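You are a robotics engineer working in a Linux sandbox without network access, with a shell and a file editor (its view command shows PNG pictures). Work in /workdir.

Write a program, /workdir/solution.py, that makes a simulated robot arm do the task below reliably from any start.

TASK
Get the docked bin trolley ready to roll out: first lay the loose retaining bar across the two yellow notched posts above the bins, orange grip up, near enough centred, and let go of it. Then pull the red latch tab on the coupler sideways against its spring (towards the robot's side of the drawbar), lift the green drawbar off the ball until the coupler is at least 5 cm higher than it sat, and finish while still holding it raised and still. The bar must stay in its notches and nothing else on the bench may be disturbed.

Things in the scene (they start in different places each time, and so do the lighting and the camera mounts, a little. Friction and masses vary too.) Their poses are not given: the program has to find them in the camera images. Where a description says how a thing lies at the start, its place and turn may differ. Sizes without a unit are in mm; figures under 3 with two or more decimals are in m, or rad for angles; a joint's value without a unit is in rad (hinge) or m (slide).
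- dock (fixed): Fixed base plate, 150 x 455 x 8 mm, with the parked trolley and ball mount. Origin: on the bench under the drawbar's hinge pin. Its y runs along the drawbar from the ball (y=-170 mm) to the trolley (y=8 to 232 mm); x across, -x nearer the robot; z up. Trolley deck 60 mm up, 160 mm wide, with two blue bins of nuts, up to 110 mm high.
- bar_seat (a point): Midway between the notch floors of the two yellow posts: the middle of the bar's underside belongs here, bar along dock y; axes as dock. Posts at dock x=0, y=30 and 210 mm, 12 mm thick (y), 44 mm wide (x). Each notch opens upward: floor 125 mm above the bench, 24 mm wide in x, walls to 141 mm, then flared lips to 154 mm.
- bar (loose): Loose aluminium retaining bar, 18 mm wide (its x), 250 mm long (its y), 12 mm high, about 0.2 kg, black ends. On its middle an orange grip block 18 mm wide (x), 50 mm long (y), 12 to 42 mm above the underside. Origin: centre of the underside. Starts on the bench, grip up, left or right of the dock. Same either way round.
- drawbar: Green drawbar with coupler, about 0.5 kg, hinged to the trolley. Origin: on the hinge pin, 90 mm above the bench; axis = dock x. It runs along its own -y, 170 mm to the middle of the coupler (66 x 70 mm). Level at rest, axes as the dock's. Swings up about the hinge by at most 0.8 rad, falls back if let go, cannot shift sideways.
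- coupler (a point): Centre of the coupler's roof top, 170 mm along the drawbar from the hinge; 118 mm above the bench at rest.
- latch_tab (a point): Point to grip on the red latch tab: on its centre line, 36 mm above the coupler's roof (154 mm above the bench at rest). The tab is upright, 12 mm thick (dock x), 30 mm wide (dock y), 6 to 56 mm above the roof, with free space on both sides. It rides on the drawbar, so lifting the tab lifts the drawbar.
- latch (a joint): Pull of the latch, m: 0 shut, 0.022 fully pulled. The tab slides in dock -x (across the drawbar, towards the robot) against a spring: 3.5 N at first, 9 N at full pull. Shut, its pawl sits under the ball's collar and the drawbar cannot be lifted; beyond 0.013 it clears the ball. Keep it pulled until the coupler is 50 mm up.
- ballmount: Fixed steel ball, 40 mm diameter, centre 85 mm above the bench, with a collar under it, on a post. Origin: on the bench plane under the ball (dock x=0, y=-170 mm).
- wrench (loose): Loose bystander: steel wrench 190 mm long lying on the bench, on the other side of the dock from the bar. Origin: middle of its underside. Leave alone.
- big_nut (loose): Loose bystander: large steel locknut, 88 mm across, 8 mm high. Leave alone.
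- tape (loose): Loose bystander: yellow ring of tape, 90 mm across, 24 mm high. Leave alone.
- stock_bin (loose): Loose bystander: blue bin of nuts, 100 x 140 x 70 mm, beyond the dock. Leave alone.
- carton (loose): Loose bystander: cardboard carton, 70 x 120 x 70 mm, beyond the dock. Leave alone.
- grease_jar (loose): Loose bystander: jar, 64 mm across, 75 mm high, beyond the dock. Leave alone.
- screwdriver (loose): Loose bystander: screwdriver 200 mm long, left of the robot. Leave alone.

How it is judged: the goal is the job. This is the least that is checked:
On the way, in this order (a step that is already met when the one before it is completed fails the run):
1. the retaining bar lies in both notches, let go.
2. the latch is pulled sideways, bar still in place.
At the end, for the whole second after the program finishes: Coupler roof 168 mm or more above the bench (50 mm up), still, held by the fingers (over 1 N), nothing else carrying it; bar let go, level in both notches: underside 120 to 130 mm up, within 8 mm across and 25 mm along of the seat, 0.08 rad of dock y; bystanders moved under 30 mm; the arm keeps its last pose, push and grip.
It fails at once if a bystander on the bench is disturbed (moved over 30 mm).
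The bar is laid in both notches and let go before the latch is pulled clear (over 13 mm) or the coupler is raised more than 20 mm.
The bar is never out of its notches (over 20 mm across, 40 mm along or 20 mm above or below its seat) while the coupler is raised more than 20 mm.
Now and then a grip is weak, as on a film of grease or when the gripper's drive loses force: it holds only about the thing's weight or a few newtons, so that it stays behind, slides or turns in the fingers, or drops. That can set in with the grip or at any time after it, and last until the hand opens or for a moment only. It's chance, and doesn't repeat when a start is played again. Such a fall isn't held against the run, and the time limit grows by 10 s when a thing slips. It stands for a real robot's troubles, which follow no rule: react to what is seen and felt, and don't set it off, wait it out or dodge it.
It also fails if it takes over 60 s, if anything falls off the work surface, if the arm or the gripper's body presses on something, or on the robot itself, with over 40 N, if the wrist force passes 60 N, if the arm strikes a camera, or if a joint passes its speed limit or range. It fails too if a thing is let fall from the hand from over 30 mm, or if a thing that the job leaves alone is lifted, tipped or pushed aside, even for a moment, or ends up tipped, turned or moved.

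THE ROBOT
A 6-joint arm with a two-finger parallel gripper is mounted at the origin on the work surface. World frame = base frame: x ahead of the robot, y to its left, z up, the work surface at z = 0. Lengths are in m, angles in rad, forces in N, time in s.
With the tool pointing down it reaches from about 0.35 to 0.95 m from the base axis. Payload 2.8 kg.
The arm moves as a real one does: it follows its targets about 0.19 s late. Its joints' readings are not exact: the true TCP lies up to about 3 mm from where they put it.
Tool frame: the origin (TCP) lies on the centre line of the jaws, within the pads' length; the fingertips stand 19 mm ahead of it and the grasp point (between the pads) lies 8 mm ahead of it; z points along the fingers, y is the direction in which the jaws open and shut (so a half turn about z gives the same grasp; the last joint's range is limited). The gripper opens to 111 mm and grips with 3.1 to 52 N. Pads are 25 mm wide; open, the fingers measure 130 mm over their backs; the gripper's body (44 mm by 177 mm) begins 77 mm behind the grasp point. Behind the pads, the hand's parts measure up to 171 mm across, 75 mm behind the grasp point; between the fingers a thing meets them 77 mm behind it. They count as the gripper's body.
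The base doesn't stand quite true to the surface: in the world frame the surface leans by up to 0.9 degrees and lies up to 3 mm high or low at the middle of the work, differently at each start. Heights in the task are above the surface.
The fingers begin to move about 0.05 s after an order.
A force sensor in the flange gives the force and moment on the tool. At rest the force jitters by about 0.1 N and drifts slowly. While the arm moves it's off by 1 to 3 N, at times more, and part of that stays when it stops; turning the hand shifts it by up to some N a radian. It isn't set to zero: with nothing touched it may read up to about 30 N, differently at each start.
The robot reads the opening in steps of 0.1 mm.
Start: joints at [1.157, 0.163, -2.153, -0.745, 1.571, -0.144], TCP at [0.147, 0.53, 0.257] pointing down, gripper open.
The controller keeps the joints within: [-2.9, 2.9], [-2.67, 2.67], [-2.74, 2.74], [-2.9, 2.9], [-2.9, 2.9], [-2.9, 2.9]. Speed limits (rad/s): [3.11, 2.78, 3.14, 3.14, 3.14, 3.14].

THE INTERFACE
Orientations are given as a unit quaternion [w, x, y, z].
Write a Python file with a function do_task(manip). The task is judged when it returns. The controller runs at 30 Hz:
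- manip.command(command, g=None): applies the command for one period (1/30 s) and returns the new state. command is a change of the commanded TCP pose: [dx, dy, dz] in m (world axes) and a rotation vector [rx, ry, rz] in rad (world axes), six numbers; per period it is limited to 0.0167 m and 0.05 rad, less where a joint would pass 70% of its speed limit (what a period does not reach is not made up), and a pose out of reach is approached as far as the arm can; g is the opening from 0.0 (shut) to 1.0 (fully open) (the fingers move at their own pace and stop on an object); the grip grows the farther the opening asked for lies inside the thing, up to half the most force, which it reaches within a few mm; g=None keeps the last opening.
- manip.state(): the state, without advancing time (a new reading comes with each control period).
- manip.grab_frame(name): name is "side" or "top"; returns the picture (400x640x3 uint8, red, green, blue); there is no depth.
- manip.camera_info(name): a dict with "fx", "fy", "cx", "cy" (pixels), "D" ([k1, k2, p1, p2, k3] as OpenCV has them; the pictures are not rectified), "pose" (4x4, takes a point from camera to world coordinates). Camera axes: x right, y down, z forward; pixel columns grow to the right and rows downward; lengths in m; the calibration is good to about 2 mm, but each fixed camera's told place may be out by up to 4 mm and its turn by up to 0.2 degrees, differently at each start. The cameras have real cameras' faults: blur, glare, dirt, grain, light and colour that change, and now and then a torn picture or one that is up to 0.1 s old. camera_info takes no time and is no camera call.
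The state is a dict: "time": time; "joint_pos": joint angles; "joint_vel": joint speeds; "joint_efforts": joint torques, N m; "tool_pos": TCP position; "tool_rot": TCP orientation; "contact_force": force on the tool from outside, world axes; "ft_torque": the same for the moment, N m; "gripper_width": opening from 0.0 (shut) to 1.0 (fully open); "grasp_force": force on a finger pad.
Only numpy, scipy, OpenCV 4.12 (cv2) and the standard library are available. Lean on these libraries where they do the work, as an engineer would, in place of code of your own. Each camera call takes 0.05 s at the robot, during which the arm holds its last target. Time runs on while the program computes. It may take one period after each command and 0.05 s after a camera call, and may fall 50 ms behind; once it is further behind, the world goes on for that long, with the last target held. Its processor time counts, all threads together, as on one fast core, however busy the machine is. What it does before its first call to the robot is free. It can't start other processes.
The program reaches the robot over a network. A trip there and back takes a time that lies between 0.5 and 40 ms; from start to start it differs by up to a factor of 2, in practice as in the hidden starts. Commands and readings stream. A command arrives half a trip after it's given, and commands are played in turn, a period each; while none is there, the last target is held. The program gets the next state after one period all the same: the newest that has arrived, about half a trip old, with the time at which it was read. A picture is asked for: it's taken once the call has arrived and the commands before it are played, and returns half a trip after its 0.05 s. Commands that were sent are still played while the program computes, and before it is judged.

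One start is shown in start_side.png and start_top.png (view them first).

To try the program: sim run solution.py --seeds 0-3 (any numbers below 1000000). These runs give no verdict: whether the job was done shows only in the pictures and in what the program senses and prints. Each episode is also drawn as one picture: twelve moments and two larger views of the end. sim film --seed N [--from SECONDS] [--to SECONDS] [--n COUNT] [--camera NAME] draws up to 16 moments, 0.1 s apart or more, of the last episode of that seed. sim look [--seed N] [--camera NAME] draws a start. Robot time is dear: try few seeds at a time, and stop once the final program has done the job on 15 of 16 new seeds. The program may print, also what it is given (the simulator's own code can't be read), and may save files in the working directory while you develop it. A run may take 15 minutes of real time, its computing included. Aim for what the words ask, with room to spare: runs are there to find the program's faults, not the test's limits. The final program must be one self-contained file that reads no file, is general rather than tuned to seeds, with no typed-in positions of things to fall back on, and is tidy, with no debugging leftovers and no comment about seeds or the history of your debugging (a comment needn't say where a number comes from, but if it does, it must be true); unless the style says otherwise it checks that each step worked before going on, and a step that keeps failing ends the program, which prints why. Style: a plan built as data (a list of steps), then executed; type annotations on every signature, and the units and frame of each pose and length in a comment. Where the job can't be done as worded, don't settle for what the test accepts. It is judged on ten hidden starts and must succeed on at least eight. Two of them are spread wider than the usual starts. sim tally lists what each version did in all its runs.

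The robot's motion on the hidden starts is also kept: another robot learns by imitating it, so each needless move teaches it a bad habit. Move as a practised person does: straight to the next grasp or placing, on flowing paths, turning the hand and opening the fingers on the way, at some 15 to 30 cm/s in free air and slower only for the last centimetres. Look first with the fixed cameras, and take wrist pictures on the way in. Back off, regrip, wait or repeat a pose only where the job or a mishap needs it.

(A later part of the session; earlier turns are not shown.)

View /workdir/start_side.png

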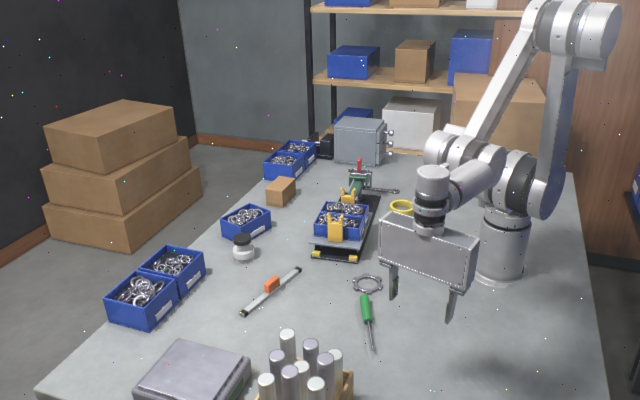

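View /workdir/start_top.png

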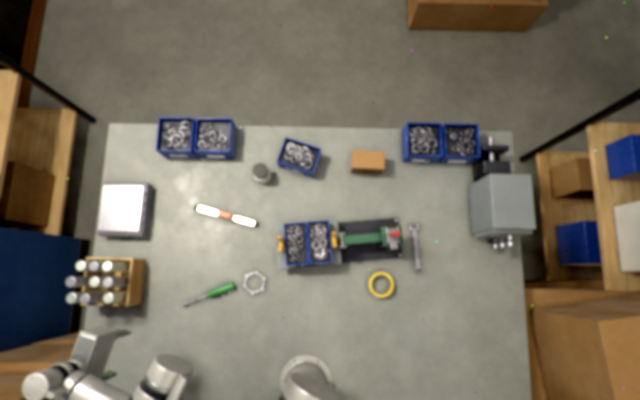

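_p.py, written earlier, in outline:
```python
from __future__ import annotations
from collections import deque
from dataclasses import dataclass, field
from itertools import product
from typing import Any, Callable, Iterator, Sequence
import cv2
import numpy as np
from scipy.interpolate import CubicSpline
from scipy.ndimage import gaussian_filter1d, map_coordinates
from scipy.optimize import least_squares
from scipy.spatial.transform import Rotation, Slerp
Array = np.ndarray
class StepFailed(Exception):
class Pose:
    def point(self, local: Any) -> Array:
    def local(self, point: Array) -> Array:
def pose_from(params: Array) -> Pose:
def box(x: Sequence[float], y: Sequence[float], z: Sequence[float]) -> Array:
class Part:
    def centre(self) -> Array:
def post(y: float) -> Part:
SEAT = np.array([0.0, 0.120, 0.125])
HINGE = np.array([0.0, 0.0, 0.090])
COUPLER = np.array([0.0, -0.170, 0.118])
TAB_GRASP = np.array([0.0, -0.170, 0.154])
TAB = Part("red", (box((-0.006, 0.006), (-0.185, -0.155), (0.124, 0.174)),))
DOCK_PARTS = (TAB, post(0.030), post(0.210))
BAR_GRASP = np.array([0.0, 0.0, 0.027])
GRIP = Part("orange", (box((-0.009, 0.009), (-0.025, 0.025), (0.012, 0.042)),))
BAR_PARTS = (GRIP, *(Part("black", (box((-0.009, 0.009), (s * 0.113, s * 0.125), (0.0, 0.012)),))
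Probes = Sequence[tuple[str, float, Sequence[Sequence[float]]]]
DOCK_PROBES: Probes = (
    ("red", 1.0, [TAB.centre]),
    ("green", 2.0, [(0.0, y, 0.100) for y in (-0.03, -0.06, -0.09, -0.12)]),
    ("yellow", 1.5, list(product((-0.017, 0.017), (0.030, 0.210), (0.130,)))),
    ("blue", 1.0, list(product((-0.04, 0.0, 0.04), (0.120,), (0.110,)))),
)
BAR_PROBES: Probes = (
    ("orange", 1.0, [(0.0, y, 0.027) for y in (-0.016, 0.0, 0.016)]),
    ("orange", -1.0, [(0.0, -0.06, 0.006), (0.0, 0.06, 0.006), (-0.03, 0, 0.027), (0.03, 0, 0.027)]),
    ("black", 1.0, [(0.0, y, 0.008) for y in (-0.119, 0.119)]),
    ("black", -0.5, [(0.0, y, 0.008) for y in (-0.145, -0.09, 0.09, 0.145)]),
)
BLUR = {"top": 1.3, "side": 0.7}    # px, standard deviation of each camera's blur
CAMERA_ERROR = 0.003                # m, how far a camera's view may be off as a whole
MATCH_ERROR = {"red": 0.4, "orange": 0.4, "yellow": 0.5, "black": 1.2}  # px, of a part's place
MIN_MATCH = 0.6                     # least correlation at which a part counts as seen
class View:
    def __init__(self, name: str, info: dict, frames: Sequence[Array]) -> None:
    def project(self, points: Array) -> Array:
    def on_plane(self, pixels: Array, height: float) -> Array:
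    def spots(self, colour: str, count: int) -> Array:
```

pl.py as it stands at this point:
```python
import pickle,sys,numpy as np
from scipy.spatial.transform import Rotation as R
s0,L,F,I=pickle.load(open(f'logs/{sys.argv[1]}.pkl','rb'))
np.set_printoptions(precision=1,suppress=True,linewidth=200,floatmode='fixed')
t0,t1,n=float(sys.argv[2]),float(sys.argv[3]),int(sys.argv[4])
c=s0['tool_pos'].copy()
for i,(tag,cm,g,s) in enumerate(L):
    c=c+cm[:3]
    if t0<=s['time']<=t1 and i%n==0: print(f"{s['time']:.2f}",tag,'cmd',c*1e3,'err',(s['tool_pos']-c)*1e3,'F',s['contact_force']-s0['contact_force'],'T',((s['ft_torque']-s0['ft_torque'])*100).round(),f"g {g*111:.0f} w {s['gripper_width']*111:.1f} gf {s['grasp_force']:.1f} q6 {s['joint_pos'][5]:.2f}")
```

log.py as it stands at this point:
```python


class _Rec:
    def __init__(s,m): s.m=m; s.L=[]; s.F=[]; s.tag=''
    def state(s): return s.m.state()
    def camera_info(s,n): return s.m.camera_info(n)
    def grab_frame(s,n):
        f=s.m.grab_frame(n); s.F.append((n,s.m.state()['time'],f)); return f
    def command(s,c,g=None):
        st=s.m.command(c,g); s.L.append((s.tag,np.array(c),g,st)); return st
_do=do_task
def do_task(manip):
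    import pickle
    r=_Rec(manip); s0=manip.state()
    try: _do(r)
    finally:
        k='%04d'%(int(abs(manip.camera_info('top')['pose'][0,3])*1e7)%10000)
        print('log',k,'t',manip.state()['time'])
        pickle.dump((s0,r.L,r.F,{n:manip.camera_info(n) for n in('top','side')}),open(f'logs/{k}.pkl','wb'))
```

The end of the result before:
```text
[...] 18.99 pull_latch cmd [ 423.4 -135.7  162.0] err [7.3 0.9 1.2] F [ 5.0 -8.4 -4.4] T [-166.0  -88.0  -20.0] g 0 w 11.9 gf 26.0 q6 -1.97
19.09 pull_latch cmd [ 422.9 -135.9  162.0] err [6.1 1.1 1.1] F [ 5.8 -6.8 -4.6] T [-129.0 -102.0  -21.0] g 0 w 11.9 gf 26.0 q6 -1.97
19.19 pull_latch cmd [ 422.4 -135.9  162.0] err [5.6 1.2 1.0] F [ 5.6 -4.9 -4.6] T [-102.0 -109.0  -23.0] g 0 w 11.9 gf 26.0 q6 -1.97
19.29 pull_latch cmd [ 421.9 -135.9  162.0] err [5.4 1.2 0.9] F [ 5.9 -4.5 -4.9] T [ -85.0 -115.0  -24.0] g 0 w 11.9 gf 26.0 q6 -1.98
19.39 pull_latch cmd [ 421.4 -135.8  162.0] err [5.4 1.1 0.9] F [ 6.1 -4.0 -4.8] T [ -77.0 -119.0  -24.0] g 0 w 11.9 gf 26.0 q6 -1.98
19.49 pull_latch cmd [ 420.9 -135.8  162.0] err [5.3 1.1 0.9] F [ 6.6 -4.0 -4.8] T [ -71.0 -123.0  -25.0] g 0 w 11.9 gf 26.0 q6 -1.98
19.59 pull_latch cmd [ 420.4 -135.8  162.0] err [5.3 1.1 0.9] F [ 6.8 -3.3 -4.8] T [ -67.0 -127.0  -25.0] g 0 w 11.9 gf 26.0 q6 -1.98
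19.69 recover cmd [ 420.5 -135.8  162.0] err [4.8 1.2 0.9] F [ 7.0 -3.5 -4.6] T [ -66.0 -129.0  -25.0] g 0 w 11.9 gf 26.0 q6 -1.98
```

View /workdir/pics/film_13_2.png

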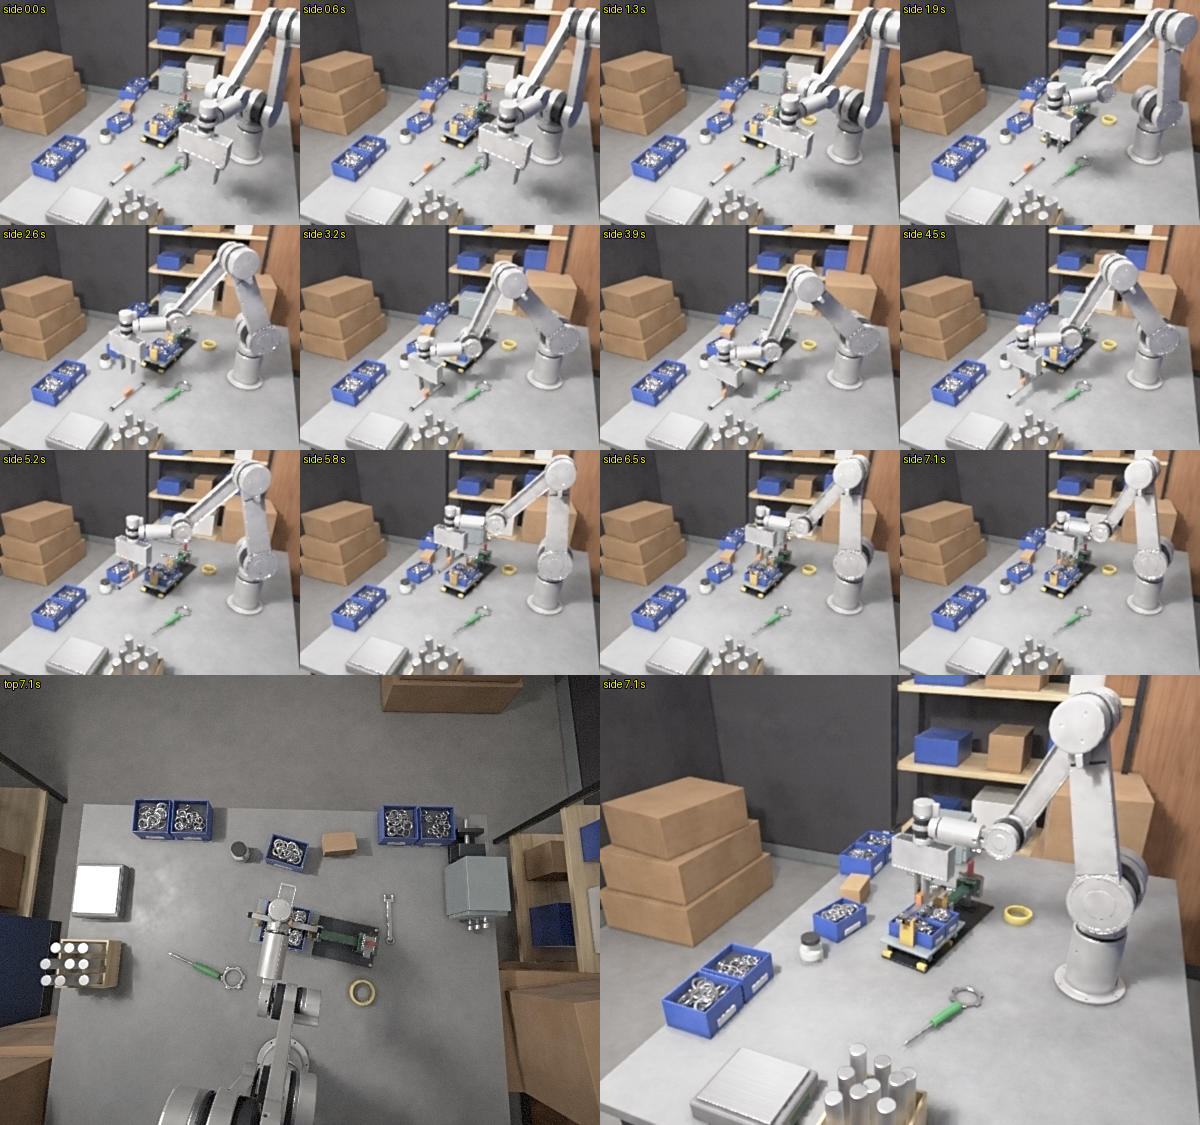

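```bash
cd /workdir; cat > vz.py <<'E'
import pickle,sys
open('_p.py','w').write(open('head.py').read()+open('perc.py').read())
from _p import *
o=[]
for k,j,ang in [a.split(':') for a in sys.argv[1:]]:
    j=int(j);ang=float(ang)
    s0,L,F,I=pickle.load(open(f'logs/{k}.pkl','rb'))
    top=View('top',I['top'],[f[2] for f in F[:3]]);s1=View('side',I['side'],[f[2] for f in F[3:6]]);d=find_dock(top,s1)
    fr=[f[2] for f in F[3*j:3*j+3 or None]];im=np.median(fr,0).astype(np.uint8);P=drawbar_pose(d,ang,.0185)
    c=np.round(s1.project(P.point(TAB.centre))).astype(int)-[30,25]
    cr=cv2.resize(im[c[1]:c[1]+80,c[0]:c[0]+60],None,fx=6,fy=6,interpolation=cv2.INTER_CUBIC);c0=cr.copy()
    cv2.polylines(cr,[cv2.convexHull(np.round(((s1.project(P.point(TAB.solids[0]))-c+.5)*6-.5)*16).astype(np.int32))],True,(0,255,255),1,cv2.LINE_AA,4)
    v=View('side',I['side'],fr);m=np.dstack([v.maps[n][c[1]:c[1]+80,c[0]:c[0]+60] for n in('red','green','blue')])
    o.append(np.vstack([cr,cv2.resize((m*255).astype(np.uint8),None,fx=6,fy=6,interpolation=0)]))
cv2.imwrite('Z.png',np.hstack(o)[...,::-1])
E
python3 vz.py 4871:3:.45 4871:-1:.45 8269:-1:.45
```

View /workdir/Z.png

View /workdir/pics/part_0_2.png

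View /workdir/pics/film_13_3.png

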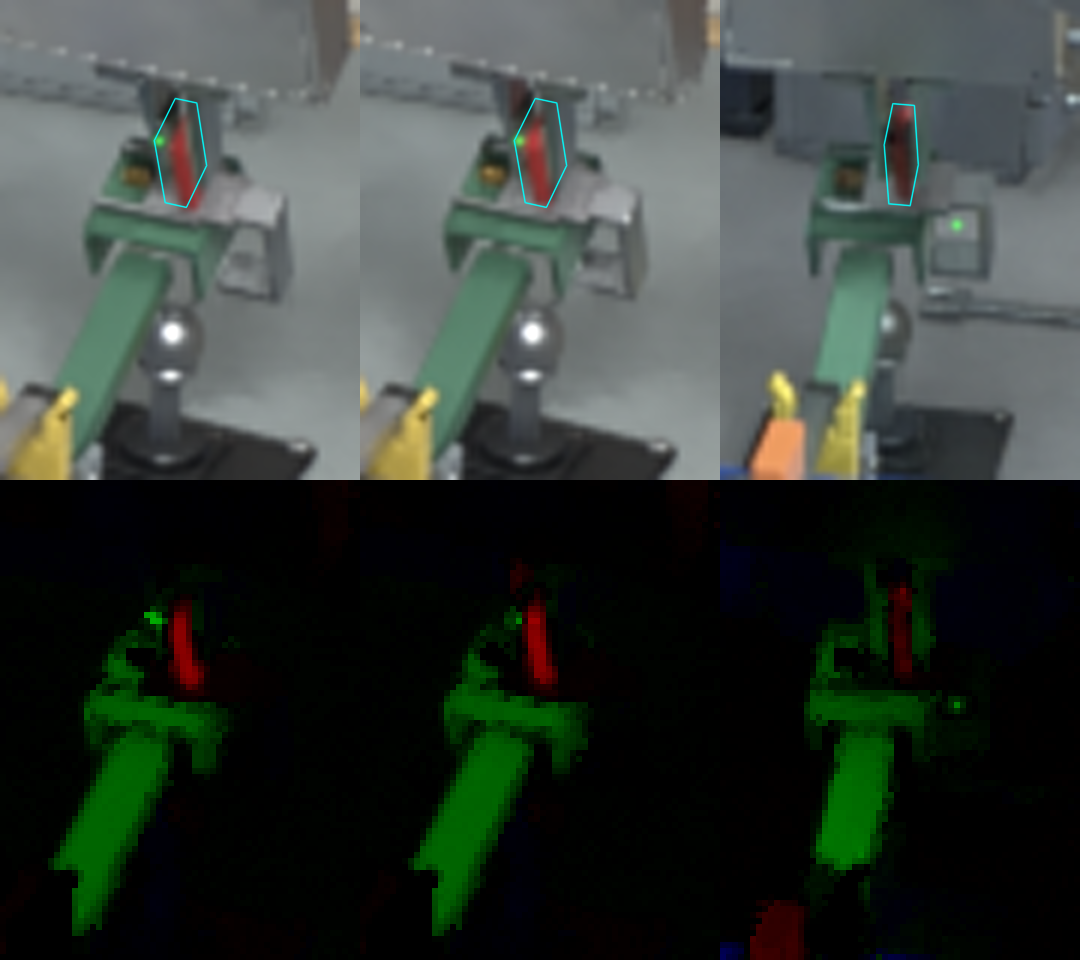

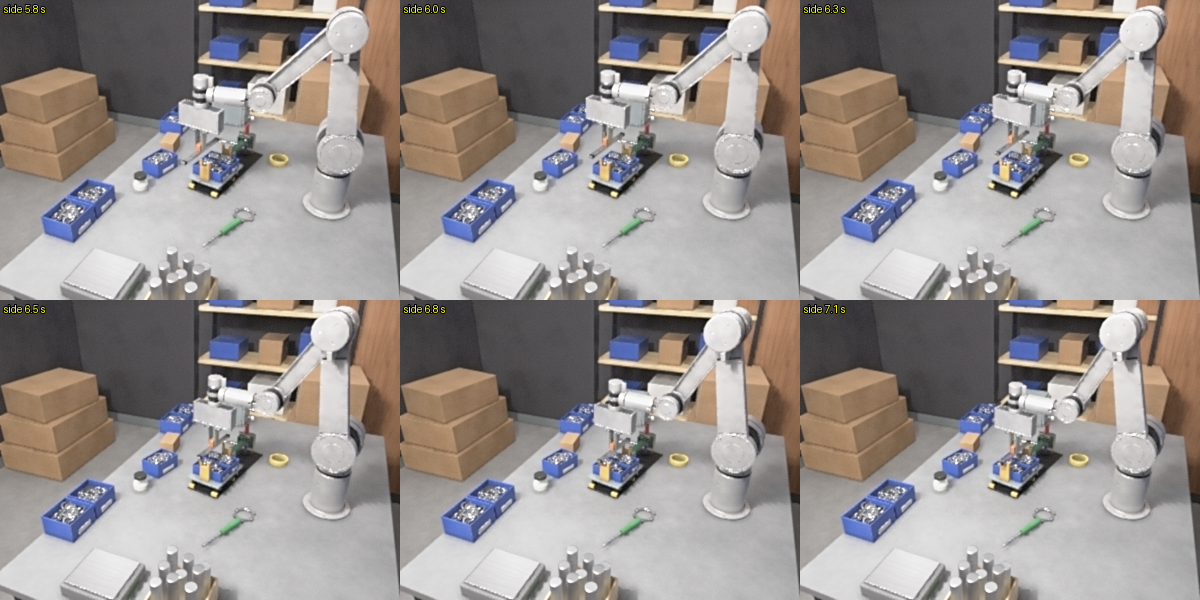

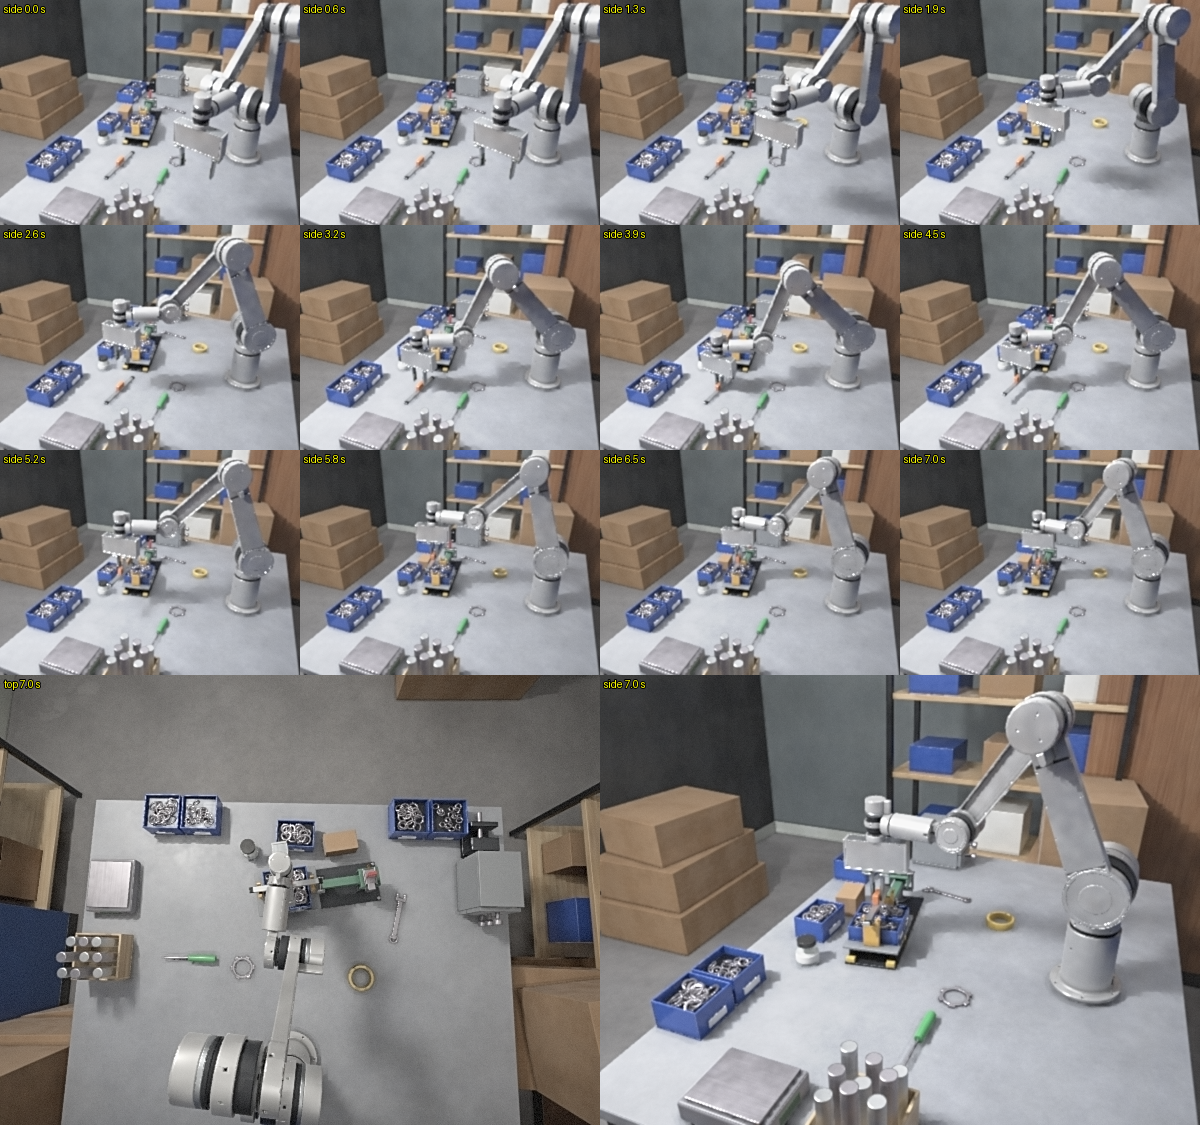

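```bash
cd /workdir; cat > log.py <<'E'


class _Rec:
    def __init__(s,m): s.m=m; s.L=[]; s.F=[]; s.tag=''; s.s0=m.state(); s.I={n:m.camera_info(n) for n in('top','side')}; s.k='%04d'%(int(abs(s.I['top']['pose'][0,3])*1e7)%10000); print('log',s.k)
    def state(s): return s.m.state()
    def camera_info(s,n): return s.m.camera_info(n)
    def grab_frame(s,n):
        f=s.m.grab_frame(n); s.F.append((n,s.m.state()['time'],f)); return f
    def command(s,c,g=None):
        st=s.m.command(c,g); s.L.append((s.tag,np.array(c),g,st))
        if np.linalg.norm(st['contact_force']-s.s0['contact_force'])>30: s.dump([])
        return st
    def dump(s,F):
        import pickle
        pickle.dump((s.s0,s.L,F,s.I),open(f'logs/{s.k}.pkl','wb'))
_do=do_task
def do_task(manip):
    r=_Rec(manip)
    try: _do(r)
    finally:
        print('t',manip.state()['time']); r.dump(r.F)
E
cat head.py perc.py mot.py job.py log.py > dev.py; sim run dev.py --seeds 3 | tee o.txt; python3 pl.py $(grep -o 'log [0-9]*' o.txt | cut -c5-) 5.9 8 1
```

```text
seed 3: stopped at 14.44 s: the force at the wrist passed 60 N (14.44 s, 0.14 s of it while the program computed)
  peaks (forces smoothed over 0.04 s; joint_speed as a share of its limit): {'wrist_N': 60.52, 'joint_speed': 0.25}
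  printed:
    log 2555
    DBG dock [ 0.609 -0.094  0.   ] 0.16 bar [0.569 0.321 0.   ] 3.02
    4.2 s, carry bar: the bar is not in the fingers (opening 13 mm)
seed 3 drawn, picture: /workdir/pics/film_14_3.png
1 run
5.92 recover cmd [444.0 374.7 278.0] err [ 46.9 -21.7  -0.1] F [-0.6  0.7 -0.5] T [ 0.0 -1.0  0.0] g 50 w 50.0 gf 0.0 q6 -0.95
5.96 recover cmd [435.5 378.3 278.0] err [ 46.7 -21.9  -0.4] F [ 0.7 -0.6 -0.8] T [-1.0  0.0 -1.0] g 50 w 50.0 gf 0.0 q6 -0.94
5.99 recover cmd [426.9 382.0 278.0] err [ 46.7 -22.0  -0.5] F [-0.7  0.1 -0.8] T [ 0.0  1.0 -1.0] g 50 w 50.0 gf 0.0 q6 -0.93
6.03 recover cmd [418.4 385.6 278.0] err [ 46.9 -22.0  -0.3] F [-0.5 -0.3 -1.0] T [ 0.0 -0.0 -1.0] g 50 w 50.0 gf 0.0 q6 -0.92
6.06 recover cmd [409.8 389.3 278.0] err [ 47.1 -21.9  -0.1] F [-0.5 -0.9  0.3] T [ 0.0 -0.0 -1.0] g 50 w 50.0 gf 0.0 q6 -0.91
6.09 recover cmd [401.3 392.9 278.0] err [ 47.2 -21.9  -0.0] F [-0.0 -0.5 -0.4] T [-0.0 -1.0 -1.0] g 50 w 50.0 gf 0.0 q6 -0.89
6.12 recover cmd [392.7 396.5 278.0] err [ 47.3 -21.9   0.0] F [ 0.1 -1.2 -1.0] T [ 0.0  0.0 -2.0] g 50 w 50.0 gf 0.0 q6 -0.88
6.16 recover cmd [384.2 400.2 278.0] err [ 47.4 -21.9   0.1] F [ 0.2 -1.3 -0.4] T [-0.0 -1.0 -1.0] g 50 w 50.0 gf 0.0 q6 -0.87
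6.19 recover cmd [375.6 403.8 278.0] err [ 47.4 -21.8   0.1] F [ 0.5 -0.7 -0.2] T [-0.0 -1.0 -1.0] g 50 w 50.0 gf 0.0 q6 -0.85
6.22 recover cmd [367.1 407.5 278.0] err [ 47.5 -21.8   0.1] F [-0.7 -0.4 -0.8] T [-0.0 -1.0  0.0] g 50 w 50.0 gf 0.0 q6 -0.84
6.26 recover cmd [358.5 411.1 278.0] err [ 47.5 -21.8   0.2] F [ 0.1  0.8 -0.5] T [-0.0 -1.0 -1.0] g 50 w 50.0 gf 0.0 q6 -0.82
6.29 recover cmd [350.0 414.8 278.0] err [ 47.6 -21.8   0.2] F [ 0.3 -0.0 -0.4] T [ 0.0 -1.0 -1.0] g 50 w 50.0 gf 0.0 q6 -0.81
6.33 recover cmd [341.4 418.4 278.0] err [ 47.6 -21.7   0.2] F [-0.5 -0.1 -0.6] T [-0.0 -1.0  0.0] g 50 w 50.0 gf 0.0 q6 -0.80
6.36 recover cmd [332.9 422.1 278.0] err [ 47.7 -21.7   0.2] F [ 0.4  0.4 -1.1] T [-0.0 -0.0 -1.0] g 50 w 50.0 gf 0.0 q6 -0.78
6.39 recover cmd [324.3 425.7 278.0] err [ 47.7 -21.7   0.2] F [ 0.1  0.1 -1.0] T [-0.0  0.0 -1.0] g 50 w 50.0 gf 0.0 q6 -0.77
6.42 recover cmd [315.8 429.3 278.0] err [ 47.8 -21.7   0.2] F [ 0.6 -0.8 -1.0] T [-0.0 -1.0 -1.0] g 50 w 50.0 gf 0.0 q6 -0.75
6.46 recover cmd [307.2 433.0 278.0] err [ 47.8 -21.7   0.2] F [ 0.9 -0.5 -0.3] T [ 0.0 -1.0 -1.0] g 50 w 50.0 gf 0.0 q6 -0.73
6.49 recover cmd [298.7 436.6 278.0] err [ 47.9 -21.6   0.2] F [ 0.1 -0.6 -0.7] T [-0.0  0.0 -1.0] g 50 w 50.0 gf 0.0 q6 -0.72
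6.53 recover cmd [290.1 440.3 278.0] err [ 47.9 -21.6   0.2] F [-0.8 -0.2 -0.8] T [ 0.0  0.0 -1.0] g 50 w 50.0 gf 0.0 q6 -0.70
6.56 recover cmd [281.6 443.9 278.0] err [ 47.9 -21.6   0.2] F [ 0.1 -0.2 -0.3] T [ 0.0 -1.0 -0.0] g 50 w 50.0 gf 0.0 q6 -0.69
6.59 recover cmd [273.0 447.6 278.0] err [ 48.0 -21.6   0.3] F [ 0.7 -0.1  0.4] T [ 1.0 -0.0 -0.0] g 50 w 50.0 gf 0.0 q6 -0.67
6.62 recover cmd [264.5 451.2 278.0] err [ 48.0 -21.5   0.3] F [ 0.3  0.8 -0.3] T [ 0.0 -1.0 -1.0] g 50 w 50.0 gf 0.0 q6 -0.65
6.66 recover cmd [255.9 454.8 278.0] err [ 48.1 -21.5   0.2] F [ 0.1  0.5 -0.9] T [-1.0 -1.0 -0.0] g 50 w 50.0 gf 0.0 q6 -0.64
6.69 recover cmd [247.4 458.5 278.0] err [ 48.1 -21.5   0.3] F [ 0.0  0.8 -0.9] T [-1.0  0.0 -1.0] g 50 w 50.0 gf 0.0 q6 -0.62
6.72 recover cmd [238.8 462.1 278.0] err [ 48.2 -21.5   0.3] F [ 0.7  0.2 -1.0] T [-0.0  0.0 -0.0] g 50 w 50.0 gf 0.0 q6 -0.60
6.76 recover cmd [230.3 465.8 278.0] err [ 48.2 -21.4   0.3] F [ 1.1  0.3 -0.5] T [-0.0 -0.0 -1.0] g 50 w 50.0 gf 0.0 q6 -0.59
6.79 recover cmd [221.7 469.4 278.0] err [ 48.3 -21.4   0.3] F [ 0.3  0.2 -1.4] T [ 0.0  0.0 -1.0] g 50 w 50.0 gf 0.0 q6 -0.57
6.83 recover cmd [213.3 473.0 278.0] err [ 48.2 -21.4   0.3] F [-0.2 -0.6 -1.3] T [-1.0  1.0 -1.0] g 50 w 50.0 gf 0.0 q6 -0.55
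6.86 recover cmd [205.4 476.4 278.0] err [ 47.6 -21.1   0.3] F [ 0.2  0.5 -1.2] T [-0.0 -0.0 -1.0] g 50 w 50.0 gf 0.0 q6 -0.54
6.89 recover cmd [198.1 479.5 278.0] err [ 46.4 -20.5   0.3] F [ 0.4 -0.4 -1.7] T [ 0.0  0.0 -1.0] g 50 w 50.0 gf 0.0 q6 -0.52
6.92 recover cmd [191.4 482.3 278.0] err [ 44.7 -19.7   0.3] F [ 0.2 -0.2 -0.8] T [-0.0  2.0 -1.0] g 50 w 50.0 gf 0.0 q6 -0.50
6.96 recover cmd [185.4 484.9 278.0] err [ 42.6 -18.8   0.4] F [-0.1  0.6 -0.8] T [ 0.0  2.0 -0.0] g 50 w 50.0 gf 0.0 q6 -0.48
6.99 recover cmd [179.9 487.2 278.0] err [ 40.1 -17.7   0.4] F [ 0.8 -0.5 -1.2] T [ 0.0  2.0 -1.0] g 50 w 50.0 gf 0.0 q6 -0.47
7.03 recover cmd [175.1 489.3 278.0] err [ 37.4 -16.6   0.3] F [ 0.5 -0.9 -1.0] T [ 1.0  2.0 -1.0] g 50 w 50.0 gf 0.0 q6 -0.45
7.06 recover cmd [170.8 491.1 278.0] err [ 34.4 -15.4   0.3] F [ 0.4 -0.3 -0.2] T [ 1.0  2.0 -1.0] g 50 w 50.0 gf 0.0 q6 -0.44
7.09 recover cmd [167.1 492.7 278.0] err [ 31.5 -14.1   0.3] F [ 0.7 -0.2 -0.6] T [ 1.0  2.0 -1.0] g 50 w 50.0 gf 0.0 q6 -0.42
7.12 recover cmd [163.8 494.1 278.0] err [ 28.5 -13.0   0.3] F [ 0.4 -0.1 -1.7] T [ 1.0  2.0 -2.0] g 50 w 50.0 gf 0.0 q6 -0.41
7.16 recover cmd [161.0 495.3 278.0] err [ 25.6 -12.0   0.3] F [-0.2 -0.1 -0.6] T [ 2.0  3.0 -1.0] g 50 w 50.0 gf 0.0 q6 -0.40
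7.19 recover cmd [158.4 496.4 278.0] err [ 22.9 -11.1   0.3] F [-0.1 -0.2 -0.9] T [ 2.0  2.0 -1.0] g 50 w 50.0 gf 0.0 q6 -0.39
7.22 recover cmd [156.3 497.3 278.0] err [ 20.4 -10.2   0.3] F [ 0.7  0.1 -0.9] T [ 1.0  2.0 -1.0] g 50 w 50.0 gf 0.0 q6 -0.38
7.26 recover cmd [154.3 498.2 278.0] err [18.1 -9.4  0.5] F [-0.3 -0.5 -1.0] T [ 0.0  3.0 -0.0] g 50 w 50.0 gf 0.0 q6 -0.37
7.29 recover cmd [152.7 498.9 278.0] err [16.0 -8.4  0.9] F [-0.7 -0.6 -1.0] T [ 0.0  2.0 -0.0] g 50 w 50.0 gf 0.0 q6 -0.36
7.33 recover cmd [151.2 499.5 278.0] err [14.0 -7.5  1.2] F [-0.1 -0.6 -0.4] T [ 1.0  2.0 -0.0] g 50 w 50.0 gf 0.0 q6 -0.36
7.36 recover cmd [150.5 499.8 278.0] err [11.6 -6.6  1.4] F [-0.3 -0.4 -1.0] T [ 0.0  2.0 -1.0] g 50 w 50.0 gf 0.0 q6 -0.35
7.39 recover cmd [150.0 500.0 278.0] err [ 9.4 -5.7  1.6] F [-0.5 -0.2 -0.9] T [ 1.0  3.0 -1.0] g 50 w 50.0 gf 0.0 q6 -0.34
7.42 recover cmd [150.0 500.0 278.0] err [ 7.0 -4.8  1.6] F [-0.3  0.1 -0.7] T [ 0.0  2.0 -1.0] g 50 w 50.0 gf 0.0 q6 -0.34
7.46 recover cmd [150.0 500.0 278.0] err [ 5.0 -4.1  1.6] F [-0.5 -0.2 -0.7] T [-0.0  3.0 -0.0] g 50 w 50.0 gf 0.0 q6 -0.34
7.49 recover cmd [150.0 500.0 278.0] err [ 3.5 -3.5  1.3] F [ 0.0 -0.7 -0.6] T [-0.0  2.0 -0.0] g 50 w 50.0 gf 0.0 q6 -0.33
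7.53 recover cmd [150.0 500.0 278.0] err [ 2.3 -3.1  0.9] F [ 0.3 -0.4 -0.7] T [ 1.0  2.0 -1.0] g 50 w 50.0 gf 0.0 q6 -0.33
7.56 recover cmd [150.0 500.0 278.0] err [ 1.4 -2.7  0.3] F [ 0.4 -0.5 -0.6] T [-0.0  1.0 -1.0] g 50 w 50.0 gf 0.0 q6 -0.33
7.59 recover cmd [150.0 500.0 278.0] err [ 0.8 -2.5 -0.1] F [ 0.2 -0.7 -0.4] T [ 0.0  1.0 -1.0] g 50 w 50.0 gf 0.0 q6 -0.33
```

```bash
cd /workdir; python3 pl.py 2555 3.4 4.5 1; python3 pl.py 2555 13.7 15 1;python3 - <<'E'
import pickle
s0,L,F,I=pickle.load(open('/workdir/logs/2555.pkl','rb'))
E
```

```text
3.42 grasp_bar cmd [569.4 321.2  35.2] err [-0.2 -0.8  2.4] F [-0.7 -0.3 -0.6] T [1.0 1.0 0.0] g 0 w 47.3 gf 0.0 q6 -1.06
3.46 grasp_bar cmd [569.4 321.2  35.2] err [-0.0 -0.7  2.1] F [-0.6 -0.4 -0.4] T [ 0.0  1.0 -0.0] g 0 w 44.2 gf 0.0 q6 -1.06
3.49 grasp_bar cmd [569.4 321.2  35.2] err [ 0.1 -0.5  2.0] F [-0.2 -0.5 -0.0] T [-0.0  0.0 -0.0] g 0 w 40.5 gf 0.0 q6 -1.06
3.52 grasp_bar cmd [569.4 321.2  35.2] err [ 0.3 -0.3  2.0] F [-0.2 -0.6 -0.3] T [ 1.0  1.0 -1.0] g 0 w 36.6 gf 0.0 q6 -1.06
3.56 grasp_bar cmd [569.4 321.2  35.2] err [ 0.5 -0.2  2.0] F [-0.5 -0.4 -0.0] T [ 0.0  0.0 -0.0] g 0 w 32.7 gf 0.0 q6 -1.06
3.59 grasp_bar cmd [569.4 321.2  35.2] err [ 0.6 -0.2  2.0] F [-0.3 -0.4 -0.3] T [-0.0 -0.0  0.0] g 0 w 28.7 gf 0.0 q6 -1.06
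3.62 grasp_bar cmd [569.4 321.2  35.2] err [ 0.7 -0.2  2.0] F [-0.9 -0.7 -0.1] T [-3.0 11.0 -1.0] g 0 w 24.6 gf 0.3 q6 -1.06
3.66 grasp_bar cmd [569.4 321.2  35.2] err [ 0.7 -0.2  1.9] F [-0.6 -0.5 -0.3] T [-2.0  0.0 -0.0] g 0 w 20.5 gf 0.0 q6 -1.06
3.69 grasp_bar cmd [569.4 321.2  35.2] err [ 0.8 -0.1  1.9] F [-1.2  0.3  0.2] T [ 4.0 10.0 -0.0] g 0 w 17.9 gf 26.0 q6 -1.06
3.73 grasp_bar cmd [569.4 321.2  35.2] err [ 0.9 -0.1  1.9] F [-1.6 -0.4  3.1] T [-8.0 17.0 -0.0] g 0 w 17.9 gf 26.0 q6 -1.06
3.76 grasp_bar cmd [569.4 321.2  35.2] err [ 1.0 -0.0  1.9] F [-1.6 -0.6  3.8] T [-11.0  18.0  -0.0] g 0 w 17.9 gf 26.0 q6 -1.06
3.79 carry_bar cmd [569.4 321.2  35.7] err [1.1 0.0 1.3] F [-1.5 -0.8  4.6] T [-13.0  20.0  -1.0] g 0 w 17.9 gf 26.0 q6 -1.06
3.83 carry_bar cmd [569.4 321.2  36.5] err [1.1 0.0 0.5] F [-1.9 -0.8  5.4] T [-16.0  22.0  -0.0] g 0 w 17.9 gf 26.0 q6 -1.06
3.86 carry_bar cmd [569.4 321.2  38.1] err [ 1.1  0.0 -1.1] F [-1.0  0.2  1.4] T [ 1.0  2.0 -0.0] g 0 w 17.9 gf 26.0 q6 -1.06
3.89 carry_bar cmd [569.4 321.2  40.4] err [ 1.1  0.0 -3.4] F [-0.4 -0.1 -0.3] T [-4.0 -3.0 -0.0] g 0 w 18.0 gf 12.1 q6 -1.06
3.92 carry_bar cmd [569.4 321.2  43.3] err [ 1.1  0.0 -6.4] F [-0.4 -0.2  0.0] T [-4.0 -2.0 -0.0] g 0 w 18.0 gf 10.0 q6 -1.06
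3.96 carry_bar cmd [569.4 321.2  46.9] err [  1.1   0.0 -10.0] F [-0.4 -0.4 -0.2] T [-5.0 -2.0 -0.0] g 0 w 18.0 gf 9.5 q6 -1.06
3.99 carry_bar cmd [569.4 321.2  51.2] err [  1.1   0.0 -14.1] F [-0.3 -0.4 -1.8] T [-1.0 -2.0 -1.0] g 0 w 18.0 gf 9.4 q6 -1.06
4.03 carry_bar cmd [569.4 321.2  56.1] err [  0.9  -0.1 -18.7] F [-0.2 -0.3 -1.8] T [ 1.0 -3.0 -0.0] g 0 w 18.0 gf 9.4 q6 -1.06
4.06 carry_bar cmd [569.4 321.2  61.6] err [  0.5  -0.2 -23.3] F [-0.4 -0.6 -1.9] T [ 0.0 -1.0 -1.0] g 0 w 18.0 gf 9.4 q6 -1.06
4.09 carry_bar cmd [569.4 321.2  67.8] err [  0.4  -0.3 -27.4] F [-0.9 -0.3 -2.0] T [-1.0  2.0 -0.0] g 0 w 18.0 gf 9.4 q6 -1.06
4.12 carry_bar cmd [569.4 321.2  74.7] err [  0.6  -0.1 -30.7] F [-0.4 -0.5 -3.0] T [-1.0  5.0 -1.0] g 0 w 18.0 gf 9.4 q6 -1.06
4.16 carry_bar cmd [569.4 321.2  82.2] err [  1.2   0.1 -33.4] F [ 0.3 -0.1 -2.7] T [ 0.0  3.0 -1.0] g 0 w 18.0 gf 9.4 q6 -1.06
4.19 carry_bar cmd [569.4 321.2  90.3] err [  2.0   0.4 -35.7] F [-0.2  0.1 -2.6] T [-0.0  3.0 -1.0] g 0 w 17.9 gf 9.4 q6 -1.06
4.22 carry_bar cmd [569.4 321.2  99.2] err [  2.8   0.8 -38.0] F [ 0.1 -0.3 -1.4] T [-0.0  1.0  0.0] g 0 w 13.4 gf 0.0 q6 -1.06
4.26 recover cmd [569.4 321.2  99.2] err [  3.4   1.1 -31.0] F [ 0.3 -0.1 -1.4] T [ 1.0  0.0 -1.0] g 50 w 6.7 gf 0.0 q6 -1.06
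4.29 recover cmd [569.4 321.2  99.2] err [  4.0   1.3 -23.8] F [ 0.4 -0.2 -0.7] T [-1.0  2.0 -0.0] g 50 w 5.2 gf 0.0 q6 -1.06
4.33 recover cmd [569.4 321.2  99.2] err [  4.7   1.6 -16.5] F [-0.3 -0.7 -1.3] T [-1.0  2.0 -1.0] g 50 w 7.4 gf 0.0 q6 -1.06
4.36 recover cmd [569.4 321.2  99.2] err [ 5.4  1.9 -9.9] F [ 0.1 -1.3  0.1] T [-2.0  1.0 -1.0] g 50 w 10.5 gf 0.0 q6 -1.06
4.39 recover cmd [569.4 321.2  99.2] err [ 5.8  2.1 -4.4] F [-0.4 -0.4  0.5] T [-0.0 -1.0  0.0] g 50 w 14.2 gf 0.0 q6 -1.06
4.42 recover cmd [569.4 321.2  99.2] err [ 5.7  2.0 -0.8] F [-0.1  0.2  0.6] T [-0.0 -1.0 -0.0] g 50 w 18.1 gf 0.0 q6 -1.06
4.46 recover cmd [569.4 321.2  99.2] err [5.1 1.8 1.3] F [-0.8 -0.3  0.4] T [-1.0  1.0  0.0] g 50 w 22.0 gf 0.0 q6 -1.06
4.49 recover cmd [569.4 321.2  99.2] err [4.4 1.5 2.0] F [-0.2  0.0  0.4] T [-0.0  1.0 -0.0] g 50 w 26.1 gf 0.0 q6 -1.06
13.71 carry_bar cmd [590.0  24.6 193.4] err [ 1.3  2.1 14.8] F [-0.7 -0.4 -2.6] T [-2.0  0.0 -1.0] g 0 w 17.9 gf 26.0 q6 -1.82
13.74 seat_bar cmd [590.0  24.6 192.1] err [ 1.1  1.6 12.8] F [-1.1 -0.6 -1.6] T [-0.0  1.0  0.0] g 0 w 17.9 gf 26.0 q6 -1.82
13.78 seat_bar cmd [590.0  24.6 190.8] err [ 0.8  1.3 11.2] F [-0.7 -0.5 -1.1] T [-1.0  1.0 -0.0] g 0 w 17.9 gf 26.0 q6 -1.82
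13.81 seat_bar cmd [590.0  24.6 189.4] err [ 0.7  1.1 10.1] F [-0.7 -0.4 -1.7] T [ 0.0 -0.0 -1.0] g 0 w 17.9 gf 26.0 q6 -1.82
13.84 seat_bar cmd [590.0  24.6 188.1] err [0.5 1.0 9.4] F [-0.4 -0.3 -2.2] T [-0.0  0.0 -0.0] g 0 w 17.9 gf 26.0 q6 -1.82
13.88 seat_bar cmd [590.0  24.6 186.8] err [0.5 0.9 9.0] F [-0.5 -0.3 -2.2] T [-1.0  0.0 -1.0] g 0 w 17.9 gf 26.0 q6 -1.82
13.91 seat_bar cmd [590.0  24.6 185.4] err [0.5 0.8 8.8] F [-0.5  0.1 -2.0] T [0.0 1.0 1.0] g 0 w 17.9 gf 26.0 q6 -1.82
13.94 seat_bar cmd [590.0  24.6 184.1] err [0.5 0.7 8.8] F [-0.8  0.3 -1.6] T [ 2.0  1.0 -0.0] g 0 w 17.9 gf 26.0 q6 -1.82
13.97 seat_bar cmd [590.0  24.6 182.8] err [0.6 0.7 8.8] F [-0.8  0.3 -2.1] T [-0.0  0.0 -0.0] g 0 w 17.9 gf 26.0 q6 -1.82
14.01 seat_bar cmd [590.0  24.6 181.4] err [0.6 0.6 8.8] F [-0.4  0.1 -1.5] T [ 1.0 -1.0 -1.0] g 0 w 17.9 gf 26.0 q6 -1.82
14.04 seat_bar cmd [590.0  24.6 180.1] err [0.6 0.7 8.8] F [-0.9  0.4 -1.6] T [ 2.0  1.0 -0.0] g 0 w 17.9 gf 26.0 q6 -1.82
14.07 seat_bar cmd [590.0  24.6 178.8] err [0.6 0.7 8.8] F [-1.3  0.6 -1.6] T [2.0 1.0 1.0] g 0 w 17.9 gf 26.0 q6 -1.82
14.11 seat_bar cmd [590.0  24.6 177.4] err [0.5 0.7 8.7] F [-0.8  0.4 -1.8] T [1.0 0.0 0.0] g 0 w 17.9 gf 26.0 q6 -1.82
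14.14 seat_bar cmd [590.0  24.6 176.1] err [0.5 0.6 8.6] F [-1.2  0.0 -1.5] T [1.0 0.0 0.0] g 0 w 17.9 gf 26.0 q6 -1.82
14.18 seat_bar cmd [590.0  24.6 174.8] err [0.4 0.5 8.5] F [-0.3  0.1 -1.6] T [ 2.0  1.0 -0.0] g 0 w 17.9 gf 26.0 q6 -1.82
14.21 seat_bar cmd [590.0  24.6 173.4] err [0.4 0.5 8.3] F [-0.5 -0.1 -1.4] T [ 0.0  0.0 -1.0] g 0 w 17.9 gf 26.0 q6 -1.82
14.24 seat_bar cmd [590.0  24.6 172.1] err [0.4 0.5 8.2] F [-0.6 -0.1 -2.2] T [0.0 1.0 0.0] g 0 w 17.9 gf 26.0 q6 -1.82
14.28 seat_bar cmd [590.0  24.6 171.0] err [0.3 0.4 7.9] F [-5.0 -0.0  2.3] T [ 5.0 99.0 14.0] g 0 w 17.9 gf 26.0 q6 -1.82
14.31 seat_bar cmd [589.9  24.6 170.5] err [0.1 0.4 6.8] F [-9.0 -2.1  4.0] T [ -4.0 203.0  18.0] g 0 w 17.9 gf 26.0 q6 -1.82
14.34 seat_bar cmd [589.8  24.5 170.4] err [0.3 0.4 5.8] F [-23.6   0.8  30.5] T [ -4.0 493.0  22.0] g 0 w 17.9 gf 26.1 q6 -1.82
14.38 seat_bar cmd [589.2  24.5 171.4] err [1.4 0.4 4.5] F [-36.4   2.2  43.6] T [ 27.0 762.0  11.0] g 0 w 18.1 gf 26.3 q6 -1.82
14.41 seat_bar cmd [588.4  24.3 172.5] err [2.6 0.5 3.2] F [-43.1   0.7  54.0] T [ 12.0 912.0  -2.0] g 0 w 18.2 gf 26.7 q6 -1.82
```

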